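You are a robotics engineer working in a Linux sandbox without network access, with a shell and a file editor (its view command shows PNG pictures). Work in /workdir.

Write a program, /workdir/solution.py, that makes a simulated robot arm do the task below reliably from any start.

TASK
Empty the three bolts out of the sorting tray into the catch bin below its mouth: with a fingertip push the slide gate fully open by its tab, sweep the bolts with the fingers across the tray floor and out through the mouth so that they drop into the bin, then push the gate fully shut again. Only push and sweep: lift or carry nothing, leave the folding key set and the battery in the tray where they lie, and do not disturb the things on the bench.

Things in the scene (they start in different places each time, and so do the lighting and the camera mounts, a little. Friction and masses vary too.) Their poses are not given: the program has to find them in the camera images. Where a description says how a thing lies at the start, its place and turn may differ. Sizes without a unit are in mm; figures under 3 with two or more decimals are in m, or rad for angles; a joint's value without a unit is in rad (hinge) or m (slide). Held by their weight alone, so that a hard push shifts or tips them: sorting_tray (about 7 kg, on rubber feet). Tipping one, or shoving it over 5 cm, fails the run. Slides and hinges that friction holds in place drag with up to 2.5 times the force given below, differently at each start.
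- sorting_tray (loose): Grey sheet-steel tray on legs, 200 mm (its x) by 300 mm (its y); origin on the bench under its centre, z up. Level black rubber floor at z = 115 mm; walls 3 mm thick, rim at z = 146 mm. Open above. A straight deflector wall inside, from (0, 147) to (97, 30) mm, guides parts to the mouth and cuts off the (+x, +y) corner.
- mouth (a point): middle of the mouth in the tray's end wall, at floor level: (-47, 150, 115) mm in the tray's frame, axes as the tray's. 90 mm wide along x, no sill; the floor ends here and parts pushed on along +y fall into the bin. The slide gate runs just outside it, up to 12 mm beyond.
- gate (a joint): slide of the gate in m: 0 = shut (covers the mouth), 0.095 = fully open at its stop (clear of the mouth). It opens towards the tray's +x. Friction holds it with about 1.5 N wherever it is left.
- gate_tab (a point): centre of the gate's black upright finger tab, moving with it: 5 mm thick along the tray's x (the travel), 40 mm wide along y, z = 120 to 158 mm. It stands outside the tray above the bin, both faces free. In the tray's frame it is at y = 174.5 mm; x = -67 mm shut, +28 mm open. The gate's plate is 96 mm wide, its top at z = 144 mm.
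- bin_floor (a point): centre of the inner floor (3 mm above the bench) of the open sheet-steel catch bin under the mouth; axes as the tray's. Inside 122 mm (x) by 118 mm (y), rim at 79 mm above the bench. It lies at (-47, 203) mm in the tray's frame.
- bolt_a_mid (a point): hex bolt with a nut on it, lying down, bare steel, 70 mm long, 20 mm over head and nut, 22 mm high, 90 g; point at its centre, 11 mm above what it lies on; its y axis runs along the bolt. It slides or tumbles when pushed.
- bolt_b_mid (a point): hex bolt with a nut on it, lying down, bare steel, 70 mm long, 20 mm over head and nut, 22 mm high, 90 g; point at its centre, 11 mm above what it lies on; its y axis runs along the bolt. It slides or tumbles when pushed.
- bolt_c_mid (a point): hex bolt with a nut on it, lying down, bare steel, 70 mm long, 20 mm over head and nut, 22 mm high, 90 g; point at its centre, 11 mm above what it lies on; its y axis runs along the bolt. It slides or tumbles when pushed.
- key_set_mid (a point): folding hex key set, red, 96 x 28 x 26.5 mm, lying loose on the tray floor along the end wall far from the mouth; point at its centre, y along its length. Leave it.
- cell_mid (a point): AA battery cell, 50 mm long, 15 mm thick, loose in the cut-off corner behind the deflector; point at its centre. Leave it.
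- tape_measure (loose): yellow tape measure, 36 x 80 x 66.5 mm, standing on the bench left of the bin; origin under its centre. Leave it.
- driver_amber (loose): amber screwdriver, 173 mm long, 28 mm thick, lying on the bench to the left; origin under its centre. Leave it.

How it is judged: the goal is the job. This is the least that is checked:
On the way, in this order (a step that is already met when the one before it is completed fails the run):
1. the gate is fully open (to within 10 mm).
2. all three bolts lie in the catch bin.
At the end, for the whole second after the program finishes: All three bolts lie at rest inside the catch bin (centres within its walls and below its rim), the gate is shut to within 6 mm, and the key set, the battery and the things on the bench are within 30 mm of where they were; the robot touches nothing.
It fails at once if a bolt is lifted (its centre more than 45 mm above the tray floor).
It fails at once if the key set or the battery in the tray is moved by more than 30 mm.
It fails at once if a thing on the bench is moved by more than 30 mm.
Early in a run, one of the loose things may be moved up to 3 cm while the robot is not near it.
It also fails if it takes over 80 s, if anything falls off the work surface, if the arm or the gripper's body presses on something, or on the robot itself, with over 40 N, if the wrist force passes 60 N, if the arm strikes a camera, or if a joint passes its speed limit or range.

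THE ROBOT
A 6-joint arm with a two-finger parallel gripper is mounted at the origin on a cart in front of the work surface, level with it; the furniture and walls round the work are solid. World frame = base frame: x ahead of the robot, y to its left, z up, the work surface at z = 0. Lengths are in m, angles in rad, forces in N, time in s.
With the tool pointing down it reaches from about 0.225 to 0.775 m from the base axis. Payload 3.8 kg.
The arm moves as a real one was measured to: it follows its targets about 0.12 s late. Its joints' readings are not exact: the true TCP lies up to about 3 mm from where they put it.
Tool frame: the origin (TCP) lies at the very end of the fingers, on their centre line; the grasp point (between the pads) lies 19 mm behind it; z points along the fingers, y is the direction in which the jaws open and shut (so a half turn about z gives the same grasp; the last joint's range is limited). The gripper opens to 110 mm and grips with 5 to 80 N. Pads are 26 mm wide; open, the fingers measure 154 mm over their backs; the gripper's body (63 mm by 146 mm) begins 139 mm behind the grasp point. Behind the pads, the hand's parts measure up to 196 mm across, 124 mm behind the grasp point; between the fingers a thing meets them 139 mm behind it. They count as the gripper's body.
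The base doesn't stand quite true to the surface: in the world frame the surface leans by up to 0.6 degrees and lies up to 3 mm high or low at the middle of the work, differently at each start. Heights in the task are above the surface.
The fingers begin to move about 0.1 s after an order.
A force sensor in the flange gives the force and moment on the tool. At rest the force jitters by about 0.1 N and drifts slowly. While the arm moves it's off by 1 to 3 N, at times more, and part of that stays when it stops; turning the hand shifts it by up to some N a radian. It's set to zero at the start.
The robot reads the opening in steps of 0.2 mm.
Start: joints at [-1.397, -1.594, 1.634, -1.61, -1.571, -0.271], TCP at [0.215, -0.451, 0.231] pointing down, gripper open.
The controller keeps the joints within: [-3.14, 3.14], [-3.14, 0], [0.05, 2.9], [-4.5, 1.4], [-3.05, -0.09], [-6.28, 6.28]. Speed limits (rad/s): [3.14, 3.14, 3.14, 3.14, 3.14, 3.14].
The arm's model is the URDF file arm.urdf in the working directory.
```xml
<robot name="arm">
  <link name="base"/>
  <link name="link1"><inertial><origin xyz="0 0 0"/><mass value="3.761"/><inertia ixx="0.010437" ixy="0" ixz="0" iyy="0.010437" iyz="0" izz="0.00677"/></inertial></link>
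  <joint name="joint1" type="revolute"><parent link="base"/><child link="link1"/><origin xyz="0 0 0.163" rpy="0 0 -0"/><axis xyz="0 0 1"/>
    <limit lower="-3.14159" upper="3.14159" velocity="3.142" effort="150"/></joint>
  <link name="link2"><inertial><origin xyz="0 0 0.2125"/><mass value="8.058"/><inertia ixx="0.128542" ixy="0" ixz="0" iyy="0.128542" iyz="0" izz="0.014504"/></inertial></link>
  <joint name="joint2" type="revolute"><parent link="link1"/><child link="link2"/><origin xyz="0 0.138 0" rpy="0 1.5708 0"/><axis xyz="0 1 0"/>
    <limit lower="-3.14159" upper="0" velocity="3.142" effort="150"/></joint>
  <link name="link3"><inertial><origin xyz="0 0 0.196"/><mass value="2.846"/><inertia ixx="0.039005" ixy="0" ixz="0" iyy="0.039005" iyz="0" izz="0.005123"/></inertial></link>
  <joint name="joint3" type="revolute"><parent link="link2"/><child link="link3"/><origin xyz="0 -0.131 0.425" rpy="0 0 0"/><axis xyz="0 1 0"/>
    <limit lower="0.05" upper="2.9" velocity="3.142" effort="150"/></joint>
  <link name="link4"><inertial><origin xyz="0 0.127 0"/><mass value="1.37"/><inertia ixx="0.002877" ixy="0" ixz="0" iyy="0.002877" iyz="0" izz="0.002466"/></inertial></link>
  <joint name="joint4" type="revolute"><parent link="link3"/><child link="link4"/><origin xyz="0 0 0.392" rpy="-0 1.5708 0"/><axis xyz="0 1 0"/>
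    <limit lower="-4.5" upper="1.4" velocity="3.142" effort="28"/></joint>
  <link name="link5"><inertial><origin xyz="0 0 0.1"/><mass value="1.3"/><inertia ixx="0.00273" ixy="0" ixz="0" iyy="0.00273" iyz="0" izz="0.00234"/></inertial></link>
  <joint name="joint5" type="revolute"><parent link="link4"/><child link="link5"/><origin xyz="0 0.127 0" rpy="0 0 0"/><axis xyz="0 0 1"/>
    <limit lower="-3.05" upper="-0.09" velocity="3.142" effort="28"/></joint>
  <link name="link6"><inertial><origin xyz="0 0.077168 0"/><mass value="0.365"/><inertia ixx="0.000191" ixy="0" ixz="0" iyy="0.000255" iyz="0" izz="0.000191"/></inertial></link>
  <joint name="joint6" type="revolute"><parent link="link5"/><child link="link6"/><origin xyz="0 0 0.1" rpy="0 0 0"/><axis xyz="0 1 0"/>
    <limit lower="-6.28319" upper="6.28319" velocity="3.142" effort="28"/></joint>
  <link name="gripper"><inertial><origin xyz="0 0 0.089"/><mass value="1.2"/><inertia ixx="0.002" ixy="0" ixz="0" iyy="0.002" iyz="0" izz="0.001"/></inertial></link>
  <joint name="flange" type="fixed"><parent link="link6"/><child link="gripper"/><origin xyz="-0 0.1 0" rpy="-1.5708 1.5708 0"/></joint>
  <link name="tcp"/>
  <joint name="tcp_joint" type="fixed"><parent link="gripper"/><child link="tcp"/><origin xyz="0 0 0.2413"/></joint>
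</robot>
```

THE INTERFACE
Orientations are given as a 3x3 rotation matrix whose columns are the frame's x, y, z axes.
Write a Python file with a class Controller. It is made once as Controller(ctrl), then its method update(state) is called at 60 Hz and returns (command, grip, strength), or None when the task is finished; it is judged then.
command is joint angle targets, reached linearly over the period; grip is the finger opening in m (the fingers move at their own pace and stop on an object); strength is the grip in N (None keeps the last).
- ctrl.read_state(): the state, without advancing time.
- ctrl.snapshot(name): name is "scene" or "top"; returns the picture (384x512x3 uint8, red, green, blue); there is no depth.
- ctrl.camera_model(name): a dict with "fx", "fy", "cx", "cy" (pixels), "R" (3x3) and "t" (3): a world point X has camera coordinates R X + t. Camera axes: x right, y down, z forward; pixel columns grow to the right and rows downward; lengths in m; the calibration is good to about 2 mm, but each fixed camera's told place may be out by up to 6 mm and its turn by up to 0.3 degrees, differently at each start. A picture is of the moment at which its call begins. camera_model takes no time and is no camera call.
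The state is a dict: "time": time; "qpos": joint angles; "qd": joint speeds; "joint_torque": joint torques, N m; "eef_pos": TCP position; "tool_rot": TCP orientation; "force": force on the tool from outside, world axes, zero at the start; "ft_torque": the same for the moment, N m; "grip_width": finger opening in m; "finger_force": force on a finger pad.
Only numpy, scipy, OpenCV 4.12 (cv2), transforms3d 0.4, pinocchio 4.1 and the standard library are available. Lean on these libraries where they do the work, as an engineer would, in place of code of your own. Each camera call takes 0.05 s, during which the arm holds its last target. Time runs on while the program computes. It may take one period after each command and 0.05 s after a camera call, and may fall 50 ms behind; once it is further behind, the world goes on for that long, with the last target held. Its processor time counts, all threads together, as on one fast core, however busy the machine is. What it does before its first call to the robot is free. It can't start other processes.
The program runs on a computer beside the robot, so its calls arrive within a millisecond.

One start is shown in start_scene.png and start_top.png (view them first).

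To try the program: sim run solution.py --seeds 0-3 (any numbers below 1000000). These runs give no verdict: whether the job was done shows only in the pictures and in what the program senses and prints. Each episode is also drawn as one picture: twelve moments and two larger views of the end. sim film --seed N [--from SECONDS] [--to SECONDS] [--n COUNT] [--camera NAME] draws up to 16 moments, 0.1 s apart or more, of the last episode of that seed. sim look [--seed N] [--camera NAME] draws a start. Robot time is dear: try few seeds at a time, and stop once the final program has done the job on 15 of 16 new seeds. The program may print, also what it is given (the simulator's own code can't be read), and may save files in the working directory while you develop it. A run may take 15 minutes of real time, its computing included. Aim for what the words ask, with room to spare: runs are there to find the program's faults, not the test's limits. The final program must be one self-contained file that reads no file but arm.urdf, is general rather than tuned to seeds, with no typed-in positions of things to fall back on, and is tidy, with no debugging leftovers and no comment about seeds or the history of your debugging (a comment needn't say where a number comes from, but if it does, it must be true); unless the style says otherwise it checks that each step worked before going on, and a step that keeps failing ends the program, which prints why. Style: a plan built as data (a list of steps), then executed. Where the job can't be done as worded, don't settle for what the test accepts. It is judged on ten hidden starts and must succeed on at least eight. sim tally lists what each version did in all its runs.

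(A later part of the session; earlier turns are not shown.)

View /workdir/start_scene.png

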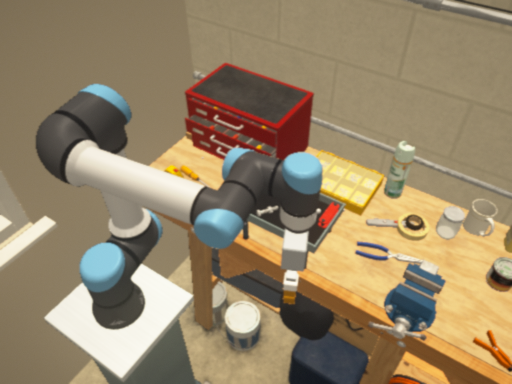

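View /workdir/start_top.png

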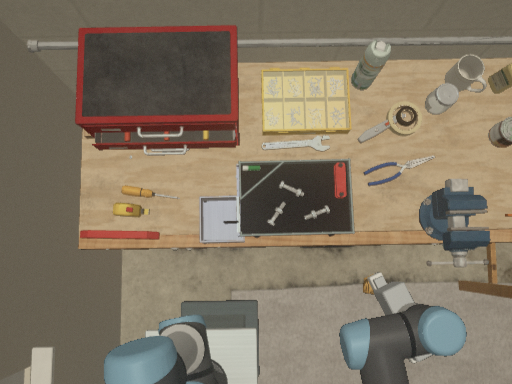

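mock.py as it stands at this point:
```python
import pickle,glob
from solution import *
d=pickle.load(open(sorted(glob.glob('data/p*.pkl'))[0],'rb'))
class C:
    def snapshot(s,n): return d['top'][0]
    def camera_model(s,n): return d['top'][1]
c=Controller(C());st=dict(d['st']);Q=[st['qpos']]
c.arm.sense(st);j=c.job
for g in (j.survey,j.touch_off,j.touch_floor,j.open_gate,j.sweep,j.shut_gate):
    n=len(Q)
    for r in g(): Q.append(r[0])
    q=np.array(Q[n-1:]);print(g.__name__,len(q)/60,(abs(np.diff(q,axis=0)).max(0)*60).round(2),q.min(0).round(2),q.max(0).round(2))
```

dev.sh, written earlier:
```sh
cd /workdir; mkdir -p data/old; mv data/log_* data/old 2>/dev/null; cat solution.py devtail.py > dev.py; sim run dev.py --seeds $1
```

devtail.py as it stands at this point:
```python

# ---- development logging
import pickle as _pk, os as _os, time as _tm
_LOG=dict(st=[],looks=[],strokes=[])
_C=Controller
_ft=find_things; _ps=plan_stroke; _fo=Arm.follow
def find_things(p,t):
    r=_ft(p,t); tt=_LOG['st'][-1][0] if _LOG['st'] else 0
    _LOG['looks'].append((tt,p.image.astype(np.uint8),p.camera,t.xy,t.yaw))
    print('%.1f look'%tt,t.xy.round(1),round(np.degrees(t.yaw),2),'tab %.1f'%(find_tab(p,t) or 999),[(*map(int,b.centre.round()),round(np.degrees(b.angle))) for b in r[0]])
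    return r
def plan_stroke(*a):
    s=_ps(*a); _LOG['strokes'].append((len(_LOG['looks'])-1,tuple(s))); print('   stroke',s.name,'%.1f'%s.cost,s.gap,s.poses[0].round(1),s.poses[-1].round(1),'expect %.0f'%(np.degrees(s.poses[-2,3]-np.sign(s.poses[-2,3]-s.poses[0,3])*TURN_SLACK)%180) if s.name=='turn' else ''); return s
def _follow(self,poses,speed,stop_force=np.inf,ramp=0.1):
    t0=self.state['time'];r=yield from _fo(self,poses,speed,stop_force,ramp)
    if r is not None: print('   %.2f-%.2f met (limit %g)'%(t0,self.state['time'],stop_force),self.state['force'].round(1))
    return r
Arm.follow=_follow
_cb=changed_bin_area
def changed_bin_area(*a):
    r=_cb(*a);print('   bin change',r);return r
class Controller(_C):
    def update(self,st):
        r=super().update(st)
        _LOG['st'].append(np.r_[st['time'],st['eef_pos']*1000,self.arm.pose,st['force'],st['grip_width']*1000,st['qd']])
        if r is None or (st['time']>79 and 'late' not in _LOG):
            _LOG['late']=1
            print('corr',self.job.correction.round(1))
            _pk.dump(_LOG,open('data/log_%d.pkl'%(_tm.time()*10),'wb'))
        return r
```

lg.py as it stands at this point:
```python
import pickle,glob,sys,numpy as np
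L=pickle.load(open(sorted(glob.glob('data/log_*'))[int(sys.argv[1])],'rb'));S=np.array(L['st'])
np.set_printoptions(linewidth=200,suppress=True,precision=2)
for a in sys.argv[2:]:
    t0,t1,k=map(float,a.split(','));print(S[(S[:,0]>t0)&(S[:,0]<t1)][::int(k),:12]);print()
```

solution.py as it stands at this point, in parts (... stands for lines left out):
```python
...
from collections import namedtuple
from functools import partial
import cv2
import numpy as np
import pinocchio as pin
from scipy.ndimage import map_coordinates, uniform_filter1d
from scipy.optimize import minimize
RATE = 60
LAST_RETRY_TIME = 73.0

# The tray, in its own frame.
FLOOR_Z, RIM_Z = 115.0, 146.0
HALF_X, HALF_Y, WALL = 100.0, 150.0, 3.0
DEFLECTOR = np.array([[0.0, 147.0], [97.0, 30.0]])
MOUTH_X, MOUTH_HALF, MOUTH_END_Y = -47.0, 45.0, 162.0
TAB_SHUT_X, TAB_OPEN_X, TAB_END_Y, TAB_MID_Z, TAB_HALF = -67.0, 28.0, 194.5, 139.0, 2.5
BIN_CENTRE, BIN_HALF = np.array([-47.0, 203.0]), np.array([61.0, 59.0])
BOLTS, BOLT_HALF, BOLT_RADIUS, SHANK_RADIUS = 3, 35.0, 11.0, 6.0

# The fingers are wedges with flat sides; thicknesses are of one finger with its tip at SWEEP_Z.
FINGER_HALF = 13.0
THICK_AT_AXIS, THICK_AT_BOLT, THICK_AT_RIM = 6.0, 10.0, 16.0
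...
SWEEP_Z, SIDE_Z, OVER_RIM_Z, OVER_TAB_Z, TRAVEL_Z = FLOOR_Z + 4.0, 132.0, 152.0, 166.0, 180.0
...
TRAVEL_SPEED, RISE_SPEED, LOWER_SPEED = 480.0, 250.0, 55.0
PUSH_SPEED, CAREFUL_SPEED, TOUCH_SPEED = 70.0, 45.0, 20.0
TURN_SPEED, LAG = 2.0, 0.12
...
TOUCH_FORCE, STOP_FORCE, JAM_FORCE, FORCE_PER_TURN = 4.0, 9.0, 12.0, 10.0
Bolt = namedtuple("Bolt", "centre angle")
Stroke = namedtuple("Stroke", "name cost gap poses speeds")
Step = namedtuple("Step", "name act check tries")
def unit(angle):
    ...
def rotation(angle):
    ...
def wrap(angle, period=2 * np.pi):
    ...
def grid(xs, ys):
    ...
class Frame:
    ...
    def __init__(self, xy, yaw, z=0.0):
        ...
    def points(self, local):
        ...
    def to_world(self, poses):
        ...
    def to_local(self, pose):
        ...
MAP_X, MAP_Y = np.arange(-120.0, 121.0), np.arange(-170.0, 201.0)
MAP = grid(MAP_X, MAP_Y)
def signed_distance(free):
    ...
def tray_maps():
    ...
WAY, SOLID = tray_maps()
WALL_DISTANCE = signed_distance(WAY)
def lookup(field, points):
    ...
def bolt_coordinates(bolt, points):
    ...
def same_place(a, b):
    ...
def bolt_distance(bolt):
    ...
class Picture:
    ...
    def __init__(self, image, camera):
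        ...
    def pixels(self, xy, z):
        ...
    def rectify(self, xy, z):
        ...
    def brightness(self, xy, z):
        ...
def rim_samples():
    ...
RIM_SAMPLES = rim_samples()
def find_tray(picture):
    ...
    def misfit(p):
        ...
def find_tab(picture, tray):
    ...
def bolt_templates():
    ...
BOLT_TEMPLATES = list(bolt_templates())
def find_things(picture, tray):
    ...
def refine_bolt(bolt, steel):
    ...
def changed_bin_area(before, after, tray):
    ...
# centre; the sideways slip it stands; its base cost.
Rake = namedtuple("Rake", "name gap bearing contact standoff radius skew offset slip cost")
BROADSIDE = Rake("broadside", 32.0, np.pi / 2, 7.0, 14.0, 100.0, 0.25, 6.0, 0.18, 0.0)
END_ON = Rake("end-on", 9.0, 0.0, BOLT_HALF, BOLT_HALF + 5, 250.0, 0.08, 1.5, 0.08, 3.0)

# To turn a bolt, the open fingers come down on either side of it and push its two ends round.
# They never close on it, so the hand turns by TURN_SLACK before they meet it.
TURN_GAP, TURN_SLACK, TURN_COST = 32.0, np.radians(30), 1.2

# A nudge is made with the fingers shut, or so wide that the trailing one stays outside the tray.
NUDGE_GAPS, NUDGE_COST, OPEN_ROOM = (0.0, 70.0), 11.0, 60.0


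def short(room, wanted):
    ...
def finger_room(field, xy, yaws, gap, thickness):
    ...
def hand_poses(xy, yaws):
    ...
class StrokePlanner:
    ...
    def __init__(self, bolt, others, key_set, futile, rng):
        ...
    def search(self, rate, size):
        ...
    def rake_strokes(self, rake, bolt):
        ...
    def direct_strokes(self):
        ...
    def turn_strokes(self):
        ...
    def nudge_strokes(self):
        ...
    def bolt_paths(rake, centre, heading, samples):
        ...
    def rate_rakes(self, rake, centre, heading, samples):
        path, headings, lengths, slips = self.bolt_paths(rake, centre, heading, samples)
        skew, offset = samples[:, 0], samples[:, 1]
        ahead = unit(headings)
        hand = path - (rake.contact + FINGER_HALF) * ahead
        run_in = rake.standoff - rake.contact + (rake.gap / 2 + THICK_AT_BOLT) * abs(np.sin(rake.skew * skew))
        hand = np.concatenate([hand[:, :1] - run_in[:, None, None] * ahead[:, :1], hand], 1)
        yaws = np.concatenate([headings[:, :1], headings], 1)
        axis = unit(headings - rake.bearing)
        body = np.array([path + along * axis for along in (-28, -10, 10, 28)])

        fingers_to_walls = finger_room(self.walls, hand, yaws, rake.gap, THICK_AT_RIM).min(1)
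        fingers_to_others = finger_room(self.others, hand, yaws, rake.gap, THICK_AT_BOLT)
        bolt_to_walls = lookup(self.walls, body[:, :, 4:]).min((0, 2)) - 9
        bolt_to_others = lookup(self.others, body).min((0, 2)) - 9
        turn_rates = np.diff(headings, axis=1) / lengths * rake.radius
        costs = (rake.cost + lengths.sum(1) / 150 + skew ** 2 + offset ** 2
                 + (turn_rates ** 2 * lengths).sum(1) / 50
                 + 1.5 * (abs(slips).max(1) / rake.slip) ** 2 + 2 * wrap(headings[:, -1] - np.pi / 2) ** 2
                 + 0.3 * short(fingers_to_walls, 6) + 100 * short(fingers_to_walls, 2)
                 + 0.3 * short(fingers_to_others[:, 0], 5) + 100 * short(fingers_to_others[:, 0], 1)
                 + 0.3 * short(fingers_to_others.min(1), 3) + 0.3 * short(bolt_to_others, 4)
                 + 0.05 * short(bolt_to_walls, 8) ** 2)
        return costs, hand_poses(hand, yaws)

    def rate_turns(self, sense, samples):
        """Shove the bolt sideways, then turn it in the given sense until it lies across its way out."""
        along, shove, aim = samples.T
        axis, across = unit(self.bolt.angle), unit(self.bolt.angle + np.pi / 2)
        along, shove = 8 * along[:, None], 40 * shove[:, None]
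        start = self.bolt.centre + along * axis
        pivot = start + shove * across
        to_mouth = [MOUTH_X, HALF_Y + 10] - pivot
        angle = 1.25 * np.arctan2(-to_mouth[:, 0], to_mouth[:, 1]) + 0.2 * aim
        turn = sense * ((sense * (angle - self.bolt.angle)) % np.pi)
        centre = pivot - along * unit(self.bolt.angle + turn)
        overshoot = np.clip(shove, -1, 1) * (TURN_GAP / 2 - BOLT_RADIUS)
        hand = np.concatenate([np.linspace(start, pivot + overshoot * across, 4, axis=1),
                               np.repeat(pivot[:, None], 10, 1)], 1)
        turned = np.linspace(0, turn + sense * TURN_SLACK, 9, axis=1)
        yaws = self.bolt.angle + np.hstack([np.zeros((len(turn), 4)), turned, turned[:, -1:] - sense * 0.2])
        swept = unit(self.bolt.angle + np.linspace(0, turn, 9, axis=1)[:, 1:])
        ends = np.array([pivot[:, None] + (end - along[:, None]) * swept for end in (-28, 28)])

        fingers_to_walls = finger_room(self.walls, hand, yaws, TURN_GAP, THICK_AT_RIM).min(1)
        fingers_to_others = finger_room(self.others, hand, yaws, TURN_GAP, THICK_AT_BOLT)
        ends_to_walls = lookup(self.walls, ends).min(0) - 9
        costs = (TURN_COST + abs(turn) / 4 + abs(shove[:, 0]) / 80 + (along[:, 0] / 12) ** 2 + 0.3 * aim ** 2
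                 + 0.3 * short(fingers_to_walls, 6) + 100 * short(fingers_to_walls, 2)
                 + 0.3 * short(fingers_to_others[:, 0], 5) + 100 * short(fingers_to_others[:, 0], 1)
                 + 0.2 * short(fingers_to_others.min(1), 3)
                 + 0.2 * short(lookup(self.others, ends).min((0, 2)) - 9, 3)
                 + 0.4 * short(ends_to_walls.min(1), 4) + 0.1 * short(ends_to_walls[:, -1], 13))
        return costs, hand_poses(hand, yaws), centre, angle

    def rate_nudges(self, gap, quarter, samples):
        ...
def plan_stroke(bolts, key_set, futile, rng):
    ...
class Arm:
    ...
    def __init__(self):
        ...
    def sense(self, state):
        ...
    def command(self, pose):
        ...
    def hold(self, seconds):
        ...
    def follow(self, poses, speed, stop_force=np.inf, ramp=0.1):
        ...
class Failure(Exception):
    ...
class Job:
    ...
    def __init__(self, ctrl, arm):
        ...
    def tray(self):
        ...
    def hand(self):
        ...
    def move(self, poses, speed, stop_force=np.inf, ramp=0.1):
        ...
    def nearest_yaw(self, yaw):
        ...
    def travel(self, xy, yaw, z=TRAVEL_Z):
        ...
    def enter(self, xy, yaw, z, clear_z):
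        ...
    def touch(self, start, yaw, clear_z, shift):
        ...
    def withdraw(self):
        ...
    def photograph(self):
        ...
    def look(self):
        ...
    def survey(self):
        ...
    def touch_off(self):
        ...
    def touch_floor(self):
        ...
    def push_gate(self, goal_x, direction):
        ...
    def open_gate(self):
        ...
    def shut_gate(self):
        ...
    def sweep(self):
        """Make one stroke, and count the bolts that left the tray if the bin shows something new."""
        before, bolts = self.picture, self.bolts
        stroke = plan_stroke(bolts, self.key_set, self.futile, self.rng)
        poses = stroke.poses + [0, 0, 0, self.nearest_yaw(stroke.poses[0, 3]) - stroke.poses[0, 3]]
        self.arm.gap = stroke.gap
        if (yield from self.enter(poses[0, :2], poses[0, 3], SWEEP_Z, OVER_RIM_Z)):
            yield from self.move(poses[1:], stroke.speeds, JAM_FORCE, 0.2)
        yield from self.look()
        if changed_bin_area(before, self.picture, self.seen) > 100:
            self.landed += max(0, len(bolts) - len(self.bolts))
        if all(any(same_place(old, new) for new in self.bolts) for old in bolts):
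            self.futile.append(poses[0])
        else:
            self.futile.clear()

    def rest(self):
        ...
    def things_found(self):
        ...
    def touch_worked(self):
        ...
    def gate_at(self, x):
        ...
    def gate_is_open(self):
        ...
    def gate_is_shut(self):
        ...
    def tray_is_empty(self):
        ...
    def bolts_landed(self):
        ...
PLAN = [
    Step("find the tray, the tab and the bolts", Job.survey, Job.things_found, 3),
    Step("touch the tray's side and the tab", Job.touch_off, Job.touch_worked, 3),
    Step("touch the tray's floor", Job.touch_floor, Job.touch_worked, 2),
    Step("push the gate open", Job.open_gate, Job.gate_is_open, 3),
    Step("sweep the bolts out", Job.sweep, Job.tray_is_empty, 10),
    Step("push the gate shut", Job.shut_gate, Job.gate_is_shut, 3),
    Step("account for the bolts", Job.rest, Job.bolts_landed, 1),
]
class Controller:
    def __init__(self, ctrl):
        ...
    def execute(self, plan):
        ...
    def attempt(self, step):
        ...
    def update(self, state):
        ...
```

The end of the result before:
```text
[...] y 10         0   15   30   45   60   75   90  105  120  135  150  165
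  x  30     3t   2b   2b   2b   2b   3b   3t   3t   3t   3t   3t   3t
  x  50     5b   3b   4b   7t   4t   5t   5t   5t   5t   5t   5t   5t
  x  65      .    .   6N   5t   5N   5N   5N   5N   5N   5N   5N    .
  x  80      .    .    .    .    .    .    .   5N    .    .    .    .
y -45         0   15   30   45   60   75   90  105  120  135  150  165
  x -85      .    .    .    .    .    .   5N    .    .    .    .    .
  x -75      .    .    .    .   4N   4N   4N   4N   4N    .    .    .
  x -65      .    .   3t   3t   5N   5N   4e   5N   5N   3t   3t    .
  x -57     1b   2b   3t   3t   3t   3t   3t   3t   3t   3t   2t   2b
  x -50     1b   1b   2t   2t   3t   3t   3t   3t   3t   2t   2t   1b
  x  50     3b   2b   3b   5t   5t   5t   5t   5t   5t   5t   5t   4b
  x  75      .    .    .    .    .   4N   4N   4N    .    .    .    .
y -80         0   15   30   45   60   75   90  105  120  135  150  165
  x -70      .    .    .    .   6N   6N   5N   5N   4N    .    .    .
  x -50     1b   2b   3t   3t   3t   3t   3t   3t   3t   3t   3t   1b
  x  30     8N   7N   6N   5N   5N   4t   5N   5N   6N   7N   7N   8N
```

```bash
cd /workdir; python - <<'E'
s=open('solution.py').read()
a="0.1 * short(ends_to_walls[:, -1], 13))"
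assert a in s
s=s.replace(a,"0.1 * short(ends_to_walls[:, -1], 13)\n                 + 0.2 * short(HALF_Y - pivot[:, 1], 25))")
open('solution.py','w').write(s)
E
bash dev.sh 2,5,6 | grep -v "limit [49])"
```

```text
seed 2: ran (59.28 s, 1.5 s of it while the program computed)
  peaks (forces smoothed over 0.04 s; joint_speed as a share of its limit): {'wrist_N': 12.92, 'joint_speed': 0.71}
  printed:
    0.0 look [ 519.3 -289.9] -4.69 tab -58.5 [(30, 13, 86), (-42, 57, 73), (-38, -40, 145)]
    1.2 look [ 519.3 -289.9] -4.69 tab -58.5 [(30, 13, 86), (-42, 57, 73), (-38, -40, 145)]
    9.6 look [ 519.3 -289.9] -4.68 tab -58.5 [(30, 13, 86), (-42, 57, 73), (-38, -40, 145)]
    18.3 look [ 519.3 -290.1] -4.72 tab 28.6 [(30, 13, 86), (-42, 57, 73), (-38, -40, 145)]
       stroke turn 2.3 32.0 [-41.7  56.6 119.    1.3] [-41.6  56.6 119.   -0.2] expect 5
    23.1 look [ 519.3 -290. ] -4.73 tab 28.6 [(30, 13, 86), (-41, 57, 20), (-38, -40, 145)]
       bin change 0
       stroke broadside 1.2 32.0 [-33.4  28.  119.    1.8] [-47.2 150.  119.    1.5] 
    29.0 look [ 519.3 -290.1] -4.73 tab 28.6 [(30, 13, 86), (-38, -40, 145)]
       bin change 1048
       stroke turn 2.9 32.0 [-38.6 -40.2 119.    2.5] [-38.6 -40.1 119.    3.5] expect 2
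    33.4 look [ 519.3 -290. ] -4.72 tab 28.6 [(30, 13, 86), (-39, -40, 163)]
       bin change 0
       stroke broadside 1.9 32.0 [-46.  -67.6 119.    7.6] [-47.1 150.  119.    7.9] 
    40.6 look [ 519.4 -290. ] -4.69 tab 28.7 [(30, 13, 86)]
       bin change 2102
       stroke turn 3.5 32.0 [ 30.3  12.5 119.    1.5] [ 30.4  12.5 119.    0.3] expect 36
    45.0 look [ 519.3 -290. ] -4.7 tab 28.6 [(33, 12, 44)]
       bin change 0
       stroke broadside 2.1 32.0 [ 51.8  -8.8 119.    2.3] [-46.2 150.  119.    1.7] 
    52.0 look [ 519.3 -290. ] -4.71 tab 28.6 []
       bin change 2027
    57.7 look [ 519.3 -289.9] -4.7 tab -66.8 []
    Done: the bolts are in the bin and the gate is shut.
    corr [-3.3 -1.4 -1.3]
seed 5: ran (60.05 s, 1.48 s of it while the program computed)
  peaks (forces smoothed over 0.04 s; joint_speed as a share of its limit): {'wrist_N': 13.52, 'joint_speed': 0.71}
  printed:
    0.0 look [ 519.9 -310.7] -2.35 tab -59.9 [(-42, 70, 149), (-51, -49, 141), (25, 23, 118)]
    1.1 look [ 519.9 -310.8] -2.36 tab -59.9 [(-42, 70, 149), (-51, -49, 141), (25, 23, 118)]
    9.8 look [ 519.9 -310.7] -2.35 tab -59.9 [(-42, 70, 149), (-51, -49, 141), (25, 23, 118)]
    18.5 look [ 519.9 -310.8] -2.4 tab 28.1 [(-42, 70, 149), (-51, -49, 141), (25, 23, 118)]
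       stroke turn 2.1 32.0 [-42.7  70.5 119.    2.6] [-42.8  70.4 119.    3.5] expect 2
    22.8 look [ 519.9 -310.8] -2.4 tab 28.2 [(-43, 69, 164), (25, 23, 118), (-51, -49, 141)]
       bin change 0
       stroke broadside 1.4 32.0 [-49.   39.2 119.    7.7] [-46.2 150.  119.    7.9] 
    28.4 look [ 519.9 -310.8] -2.4 tab 28.1 [(-51, -49, 141), (25, 23, 118)]
       bin change 1071
       stroke turn 2.9 32.0 [-51.3 -48.6 119.    2.5] [-47.  -43.3 119.    3.5] expect 179
    33.1 look [ 519.9 -310.8] -2.4 tab 28.1 [(25, 23, 118), (-44, -44, 160)]
       bin change 0
       stroke broadside 2.3 32.0 [-50.6 -74.6 119.    7.7] [-47.6 150.  119.    7.8] 
    40.5 look [ 519.9 -310.8] -2.39 tab 28.1 [(25, 23, 118)]
       bin change 2817
       stroke turn 3.7 32.0 [ 25.3  22.9 119.    2.1] [ 25.2  22.9 119.    0.3] expect 36
    46.0 look [ 519.9 -310.8] -2.38 tab 28.2 [(29, 22, 44)]
       bin change 0
       stroke broadside 2.2 32.0 [ 48.2   2.5 119.    2.3] [-46.5 150.  119.    1.7] 
    52.8 look [ 519.9 -310.8] -2.38 tab 28.2 []
       bin change 2366
    58.5 look [ 519.9 -310.8] -2.37 tab -65.8 []
    Done: the bolts are in the bin and the gate is shut.
    corr [ 2.8 -0.9 -2. ]
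seed 6: ran (64.81 s, 1.76 s of it while the program computed)
  peaks (forces smoothed over 0.04 s; joint_speed as a share of its limit): {'wrist_N': 13.65, 'joint_speed': 0.72}
  printed:
    0.0 look [ 513.4 -282.5] -0.76 tab -61.7 [(-52, 70, 127), (37, 5, 159), (-28, -49, 63)]
    1.2 look [ 513.4 -282.5] -0.78 tab -61.8 [(-52, 69, 127), (37, 5, 159), (-28, -49, 63)]
    9.7 look [ 513.4 -282.5] -0.76 tab -61.7 [(-52, 70, 127), (37, 5, 159), (-28, -49, 63)]
    18.3 look [ 513.4 -282.5] -0.78 tab 28.2 [(-52, 70, 127), (37, 5, 159), (-28, -49, 63)]
       stroke turn 2.2 32.0 [-52.2  70.  119.    2.2] [-47.   73.9 119.    3.4] expect 179
    23.1 look [ 513.4 -282.6] -0.79 tab 28.1 [(37, 5, 159), (-28, -49, 63), (-44, 73, 160)]
       bin change 0
       stroke broadside 1.7 32.0 [-49.9  42.2 119.    7.7] [-46.2 150.  119.    7.9] 
    28.8 look [ 513.4 -282.6] -0.79 tab 28.1 [(37, 5, 159), (-28, -49, 63)]
       bin change 918
       stroke turn 3.4 32.0 [-28.3 -49.2 119.    1.1] [-28.5 -49.1 119.   -0.2] expect 7
    33.2 look [ 513.5 -282.5] -0.8 tab 28.0 [(37, 6, 159), (-29, -49, 24)]
       bin change 0
       stroke broadside 1.8 32.0 [-18.5 -76.  119.    1.9] [-47.3 150.  119.    1.6] 
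    40.6 look [ 513.4 -282.5] -0.79 tab 28.2 [(37, 5, 159)]
       bin change 2275
       stroke turn 3.7 32.0 [ 37.    5.4 119.    2.8] [ 37.    5.3 119.    4.1] expect 34
    45.3 look [ 513.4 -282.5] -0.83 tab 28.0 [(37, 8, 24)]
       bin change 0
       stroke broadside 2.7 32.0 [ 50.9 -17.5 119.    2.1] [-47.2 150.  119.    1.7] 
    52.4 look [ 513.4 -282.5] -0.74 tab 28.3 [(-76, 146, 83)]
       bin change 460
       stroke nudge 2.1 70.0 [-76.9  59.2 119.   -0. ] [-74.6 136.1 119.   -0. ] 
    57.9 look [ 513.4 -282.5] -0.78 tab 28.2 []
       bin change 1745
    63.2 look [ 513.4 -282.5] -0.73 tab -66.9 []
    Done: the bolts are in the bin and the gate is shut.
    corr [1.6 1.4 2.7]
seed 2 drawn, picture: /workdir/pics/film_16_2.png
seed 5 drawn, picture: /workdir/pics/film_16_5.png
seed 6 drawn, picture: /workdir/pics/film_16_6.png
3 run
```

```bash
cd /workdir; python - <<'E'
s=open('solution.py').read()
def rep(a,b):
    global s
    assert a in s,a
    s=s.replace(a,b)
rep("np.repeat(pivot[:, None], 10, 1)","np.repeat(pivot[:, None], 9, 1)")
rep("turned, turned[:, -1:] - sense * 0.2])","turned])")
rep("np.radians(30), 1.2","np.radians(33), 1.2")
rep('''            yield from self.move(poses[1:], stroke.speeds, JAM_FORCE, 0.2)
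''','''            if (yield from self.move(poses[1:], stroke.speeds, JAM_FORCE, 0.2)) is None:
                yield from self.move(poses[-2:-1], PUSH_SPEED)      # ease off before rising
''')
rep("angle = 1.25 * np.arctan2","angle = 1.15 * np.arctan2")
rep("+ 0.2 * aim\n","+ 0.1 * aim\n")
rep('''        bolt_to_others = lookup''','''        bolt_to_lip = np.linalg.norm(body - LIP, axis=-1).min((0, 2)) - 9
        bolt_to_others = lookup''')
rep("0.05 * short(bolt_to_walls, 8) ** 2)","0.05 * short(bolt_to_walls, 5) ** 2 + 0.015 * short(bolt_to_lip, 15) ** 2)")
rep("2 * wrap(headings[:, -1] - np.pi / 2) ** 2","wrap(headings[:, -1] - np.pi / 2) ** 2")
rep("TAB_SHUT_X, TAB_OPEN_X, TAB_END_Y,","LIP = np.array([MOUTH_X - MOUTH_HALF, HALF_Y - WALL])       # the corner of the mouth that can catch a bolt\nTAB_SHUT_X, TAB_OPEN_X, TAB_END_Y,")
open('solution.py','w').write(s)
d=open('devtail.py').read().replace("s.poses[-2,3]","s.poses[-1,3]")
open('devtail.py','w').write(d)
E
python mock.py >/dev/null && bash dev.sh 6-9 | grep -v "limit [49])\|bin change 0$\|drawn"
```

```text
seed 6: ran (61.48 s, 1.7 s of it while the program computed)
  peaks (forces smoothed over 0.04 s; joint_speed as a share of its limit): {'wrist_N': 13.49, 'joint_speed': 0.72}
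  printed:
    0.0 look [ 513.4 -282.5] -0.76 tab -61.7 [(-52, 70, 127), (37, 5, 159), (-28, -49, 63)]
    1.2 look [ 513.4 -282.5] -0.78 tab -61.8 [(-52, 69, 127), (37, 5, 159), (-28, -49, 63)]
    9.7 look [ 513.4 -282.5] -0.76 tab -61.7 [(-52, 70, 127), (37, 5, 159), (-28, -49, 63)]
    18.3 look [ 513.4 -282.5] -0.78 tab 28.2 [(-52, 70, 127), (37, 5, 159), (-28, -49, 63)]
       stroke turn 2.5 32.0 [-52.2  69.9 119.    2.2] [-47.   73.9 119.    3.7] expect 180
    23.4 look [ 513.4 -282.5] -0.8 tab 28.1 [(37, 5, 159), (-28, -49, 63), (-43, 73, 172)]
       stroke broadside 1.1 32.0 [-45.   44.5 119.    7.8] [-43.1 150.  119.    7.9] 
    29.4 look [ 513.4 -282.5] -0.82 tab 28.0 [(37, 6, 159), (-28, -49, 63)]
       bin change 1145
       stroke turn 3.6 32.0 [-28.4 -49.4 119.    1.1] [-28.4 -49.4 119.   -0.5] expect 6
    34.1 look [ 513.4 -282.5] -0.83 tab 28.0 [(37, 6, 159), (-28, -49, 12)]
       stroke broadside 2.1 32.0 [-22.8 -75.9 119.    1.8] [-45.5 150.  119.    1.5] 
    41.9 look [ 513.4 -282.5] -0.81 tab 28.0 [(37, 5, 159)]
       bin change 2078
       stroke turn 3.7 32.0 [ 36.8   5.5 119.    2.8] [ 36.8   5.5 119.    4.3] expect 33
    46.9 look [ 513.4 -282.5] -0.83 tab 28.0 [(36, 8, 32)]
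       stroke broadside 2.3 32.0 [ 52.  -14.7 119.    2.2] [-43.2 150.  119.    1.7] 
    54.2 look [ 513.4 -282.5] -0.79 tab 28.1 []
       bin change 1842
    59.9 look [ 513.4 -282.5] -0.77 tab -67.1 []
    Done: the bolts are in the bin and the gate is shut.
    corr [1.6 1.4 2.7]
seed 7: ran (61.28 s, 1.48 s of it while the program computed)
  peaks (forces smoothed over 0.04 s; joint_speed as a share of its limit): {'wrist_N': 13.45, 'joint_speed': 0.72}
  printed:
    0.0 look [ 510.  -230.2] -2.78 tab -66.8 [(42, 12, 134), (-45, -44, 60), (-47, 50, 44)]
    1.3 look [ 510.  -230.2] -2.79 tab -67.0 [(42, 12, 134), (-45, -44, 60), (-47, 50, 44)]
    9.8 look [ 510.  -230.3] -2.8 tab -67.0 [(42, 13, 134), (-45, -44, 60), (-47, 50, 44)]
    18.4 look [ 510.  -230.2] -2.79 tab 28.0 [(42, 12, 134), (-47, 50, 44), (-45, -44, 60)]
       stroke turn 2.5 32.0 [-47.1  49.4 119.    0.8] [-47.   49.2 119.   -0.6] expect 0
    23.1 look [ 510.  -230.2] -2.8 tab 27.9 [(42, 12, 134), (-45, -44, 60), (-46, 49, 5)]
       stroke broadside 1.2 32.0 [-43.9  21.7 119.    1.7] [-43.5 150.  119.    1.6] 
    29.3 look [ 510.  -230.2] -2.8 tab 28.0 [(42, 12, 134), (-45, -44, 60)]
       bin change 790
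       stroke turn 3.1 32.0 [-44.8 -44.  119.    1. ] [-44.8 -44.  119.   -0.6] expect 1
    33.9 look [ 510.  -230.3] -2.8 tab 27.9 [(42, 12, 134), (-45, -44, 7)]
       stroke broadside 1.7 32.0 [-42.  -71.5 119.    1.7] [-42.9 150.  119.    1.5] 
    41.5 look [ 510.  -230.2] -2.81 tab 27.9 [(42, 12, 134)]
       bin change 1562
       stroke turn 4.2 32.0 [ 42.7  12.  119.    2.3] [ 42.7  12.  119.    4.3] expect 35
    46.6 look [ 510.  -230.2] -2.79 tab 28.0 [(42, 9, 35)]
       stroke broadside 2.5 32.0 [ 56.2 -14.7 119.    2.2] [-45.3 150.  119.    1.7] 
    54.1 look [ 510.  -230.2] -2.78 tab 28.0 []
       bin change 2064
    59.7 look [ 510.  -230.2] -2.77 tab -66.8 []
    Done: the bolts are in the bin and the gate is shut.
    corr [2.3 1.1 0.7]
seed 8: ran (57.13 s, 1.23 s of it while the program computed)
  peaks (forces smoothed over 0.04 s; joint_speed as a share of its limit): {'wrist_N': 13.12, 'joint_speed': 0.72}
  printed:
    0.0 look [ 503. -265.] 4.18 tab -65.0 [(26, 12, 126), (-31, -54, 78), (-52, 42, -3)]
    1.1 look [ 503. -265.] 4.19 tab -65.0 [(26, 12, 125), (-31, -54, 78), (-52, 42, -3)]
    9.6 look [ 503. -265.] 4.17 tab -65.0 [(26, 12, 126), (-31, -54, 78), (-52, 42, -3)]
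    18.2 look [ 503. -265.] 4.18 tab 28.1 [(26, 12, 125), (-31, -54, 78), (-52, 42, -3)]
       stroke broadside 1.3 32.0 [-55.3  14.8 119.    1.5] [-43.5 150.  119.    1.5] 
    24.7 look [ 503. -265.] 4.17 tab 28.0 [(26, 12, 126), (-31, -54, 78)]
       bin change 1297
       stroke turn 3.4 32.0 [-30.9 -54.4 119.    1.4] [-30.9 -54.4 119.   -0.5] expect 5
    29.6 look [ 503. -265.] 4.17 tab 28.0 [(26, 12, 126), (-30, -54, 11)]
       bin change 4
       stroke broadside 1.9 32.0 [-24.5 -80.5 119.    1.8] [-43.2 150.  119.    1.6] 
    37.4 look [ 503. -265.] 4.17 tab 28.0 [(26, 12, 126)]
       bin change 2013
       stroke turn 3.6 32.0 [ 25.8  12.  119.    2.2] [ 25.8  12.1 119.    4.2] expect 30
    42.4 look [ 502.9 -264.9] 4.18 tab 28.1 [(25, 9, 30)]
       stroke broadside 2.0 32.0 [ 42.3 -14.6 119.    2.2] [-44.3 150.  119.    1.8] 
    49.9 look [ 503. -265.] 4.18 tab 28.1 []
       bin change 2572
    55.5 look [ 503. -265.] 4.2 tab -66.6 []
    Done: the bolts are in the bin and the gate is shut.
    corr [ 1.8  4.2 -0. ]
seed 9: ran (56.83 s, 1.37 s of it while the program computed)
  peaks (forces smoothed over 0.04 s; joint_speed as a share of its limit): {'wrist_N': 12.36, 'joint_speed': 0.7}
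  printed:
    0.0 look [ 557. -380.] 3.99 tab -61.4 [(-52, 66, 127), (-34, -41, 95), (23, 5, 56)]
    1.0 look [ 557. -380.] 3.99 tab -61.4 [(-52, 65, 127), (-34, -41, 96), (23, 5, 56)]
    9.4 look [ 557. -380.] 3.99 tab -61.4 [(-52, 66, 127), (-34, -41, 96), (23, 5, 56)]
    18.0 look [ 557.  -380.1] 4.0 tab 28.0 [(-52, 66, 127), (-34, -41, 95), (23, 5, 56)]
       stroke turn 2.5 32.0 [-52.5  66.2 119.    2.2] [-47.4  70.1 119.    3.7] expect 180
    23.1 look [ 557. -380.] 3.98 tab 28.0 [(-34, -41, 96), (23, 5, 56), (-44, 69, 172)]
       stroke broadside 1.2 32.0 [-46.8  41.7 119.    7.7] [-43.7 150.  119.    7.9] 
    29.1 look [ 557. -380.] 3.99 tab 28.0 [(-34, -41, 96), (23, 5, 56)]
       bin change 1032
       stroke broadside 2.5 32.0 [ 47.  -12.1 119.    2.5] [-44.  150.  119.    1.7] 
    37.0 look [ 557. -380.] 4.0 tab 28.0 [(-34, -41, 95)]
       bin change 2100
       stroke turn 3.2 32.0 [-34.2 -41.  119.    1.7] [-34.3 -41.  119.   -0.5] expect 4
    41.8 look [ 557. -380.] 3.99 tab 28.1 [(-34, -42, 9)]
       bin change 6
       stroke broadside 1.6 32.0 [-30.5 -69.2 119.    1.7] [-43.7 150.  119.    1.6] 
    49.5 look [ 557. -380.] 4.0 tab 28.0 []
       bin change 3333
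    55.3 look [ 557.1 -380. ] 3.98 tab -67.2 []
    Done: the bolts are in the bin and the gate is shut.
    corr [-4.1 -1.5  0.6]
4 run
```

```bash
cd /workdir; sed -i 's/np.radians(33), 1.2/np.radians(37), 1.2/' solution.py
python - <<'E'
import pickle,glob,numpy as np,cv2
o=[]
for f in sorted(glob.glob('data/log_*')+glob.glob('data/old/log_*'))[-10:]:
    L=pickle.load(open(f,'rb'))['looks']
    d=cv2.absdiff(L[0][1],L[2][1])[:270,:,::-1];o.append(np.clip(d*3.,0,255).astype(np.uint8))
cv2.imwrite('z2.png',np.vstack([np.hstack(o[i:i+3]) for i in (1,4,7)]))
E
cat > sab.py <<'E'

def _sab(job):
    job.correction[:]=[1.8,4.2,0]
    for b in list(job.bolts):
        n=unit(b.angle+np.pi/2)
        if b.centre[1]<-20: n=n*np.sign(-n[0]); to=(b.centre[0]+86)/-n[0]; h=np.pi
        elif b.centre[0]>0: n=n*np.sign(n[0]); to=float(lookup(WALL_DISTANCE,b.centre))-11; h=np.radians(39.7)
        else: continue
        h=np.pi if b.centre[1]<-20 else h
        y=job.nearest_yaw(h);n=unit(np.array(h));job.arm.gap=32.
        s=b.centre-32*n;e=b.centre+(to-21)*n
        yield from job.enter(s,y,SWEEP_Z,OVER_RIM_Z)
        yield from job.move([[*e,SWEEP_Z,y]],30.,9.)
    yield from job.look()
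PLAN[1:3]=[Step('sab',_sab,lambda j:None,1)]
E
mv data/log_* data/old; cat solution.py devtail.py sab.py > dev.py; sim run dev.py --seeds 8
```

View /workdir/z2.png

```text
seed 8: ran (71.5 s, 2.55 s of it while the program computed)
  peaks (forces smoothed over 0.04 s; joint_speed as a share of its limit): {'wrist_N': 17.27, 'joint_speed': 0.66}
  printed:
    0.0 look [ 503. -265.] 4.18 tab -65.0 [(26, 12, 126), (-31, -54, 78), (-52, 42, -3)]
    1.1 look [ 503. -265.] 4.19 tab -65.0 [(26, 12, 125), (-31, -54, 78), (-52, 42, -3)]
    11.2 look [ 502.9 -264.9] 4.11 tab -65.1 [(63, 43, 125), (-84, -54, 89), (-52, 42, -3)]
       13.08-15.40 met (limit 9) [-0.3 11.5 -0.5]
    16.5 look [ 502.9 -264.9] 4.12 tab 28.0 [(64, 43, 125), (-84, -54, 89), (-52, 42, -3)]
       stroke broadside 1.2 32.0 [-54.5  14.8 119.    1.5] [-44.  150.  119.    1.5] 
    23.1 look [ 502.9 -264.9] 4.14 tab 28.0 [(63, 43, 125), (-84, -53, 89)]
       bin change 1324
       stroke nudge 5.1 70.0 [-127.9  -53.5  119.    -1.6] [-87.4 -53.3 119.   -1.6] 
       24.31-25.23 met (limit 9) [-1.6  2.   0.3]
    26.1 look [ 502.9 -265. ] 4.12 tab 27.9 [(63, 43, 125), (-83, -54, 90)]
       bin change 0
       stroke nudge 5.8 70.0 [-125.   -65.4  119.    -1.4] [-85.7 -58.4 119.   -1.4] 
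       27.38-28.28 met (limit 9) [-1.2  0.9 -0.1]
    29.1 look [ 502.9 -265. ] 4.12 tab 27.9 [(64, 43, 125), (-82, -54, 93)]
       bin change 0
       stroke nudge 5.9 70.0 [-127.2  -41.1  119.    -1.6] [-83.7 -41.4 119.   -1.6] 
    33.8 look [ 503. -265.] 4.15 tab 28.0 [(63, 43, 125), (-36, -54, 89)]
       bin change 0
       stroke turn 3.3 32.0 [-36.1 -53.9 119.    1.6] [-36.1 -53.9 119.   -0.6] expect 3
    38.7 look [ 503. -265.] 4.17 tab 28.1 [(63, 43, 125), (-36, -53, 6)]
       bin change 0
       stroke broadside 1.7 32.0 [-35.6 -80.9 119.    1.6] [-43.6 150.  119.    1.6] 
    46.5 look [ 503. -265.] 4.16 tab 28.0 [(63, 43, 125)]
       bin change 2517
       stroke nudge 6.9 70.0 [111.7  56.5 119.    2.1] [ 80.1  37.1 119.    2.1] 
    51.6 look [ 503. -265.] 4.18 tab 28.1 [(37, 25, 119)]
       bin change 0
       stroke turn 4.0 32.0 [ 36.6  25.8 119.    2.1] [ 35.8  25.3 119.   -0. ] expect 37
    56.8 look [ 503. -265.] 4.17 tab 28.0 [(37, 23, 30)]
       bin change 0
       stroke broadside 2.6 32.0 [ 52.5  -0.7 119.    2.1] [-45.  150.  119.    1.7] 
    64.3 look [ 503. -265.] 4.19 tab 28.1 []
       bin change 4647
       66.58-68.88 met (limit 9) [-0.2 10.1 -0.5]
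    69.9 look [ 502.9 -265. ] 4.2 tab -66.7 []
    Done: the bolts are in the bin and the gate is shut.
    corr [1.8 4.2 0. ]
seed 8 drawn, picture: /workdir/pics/film_21_8.png
1 run
```

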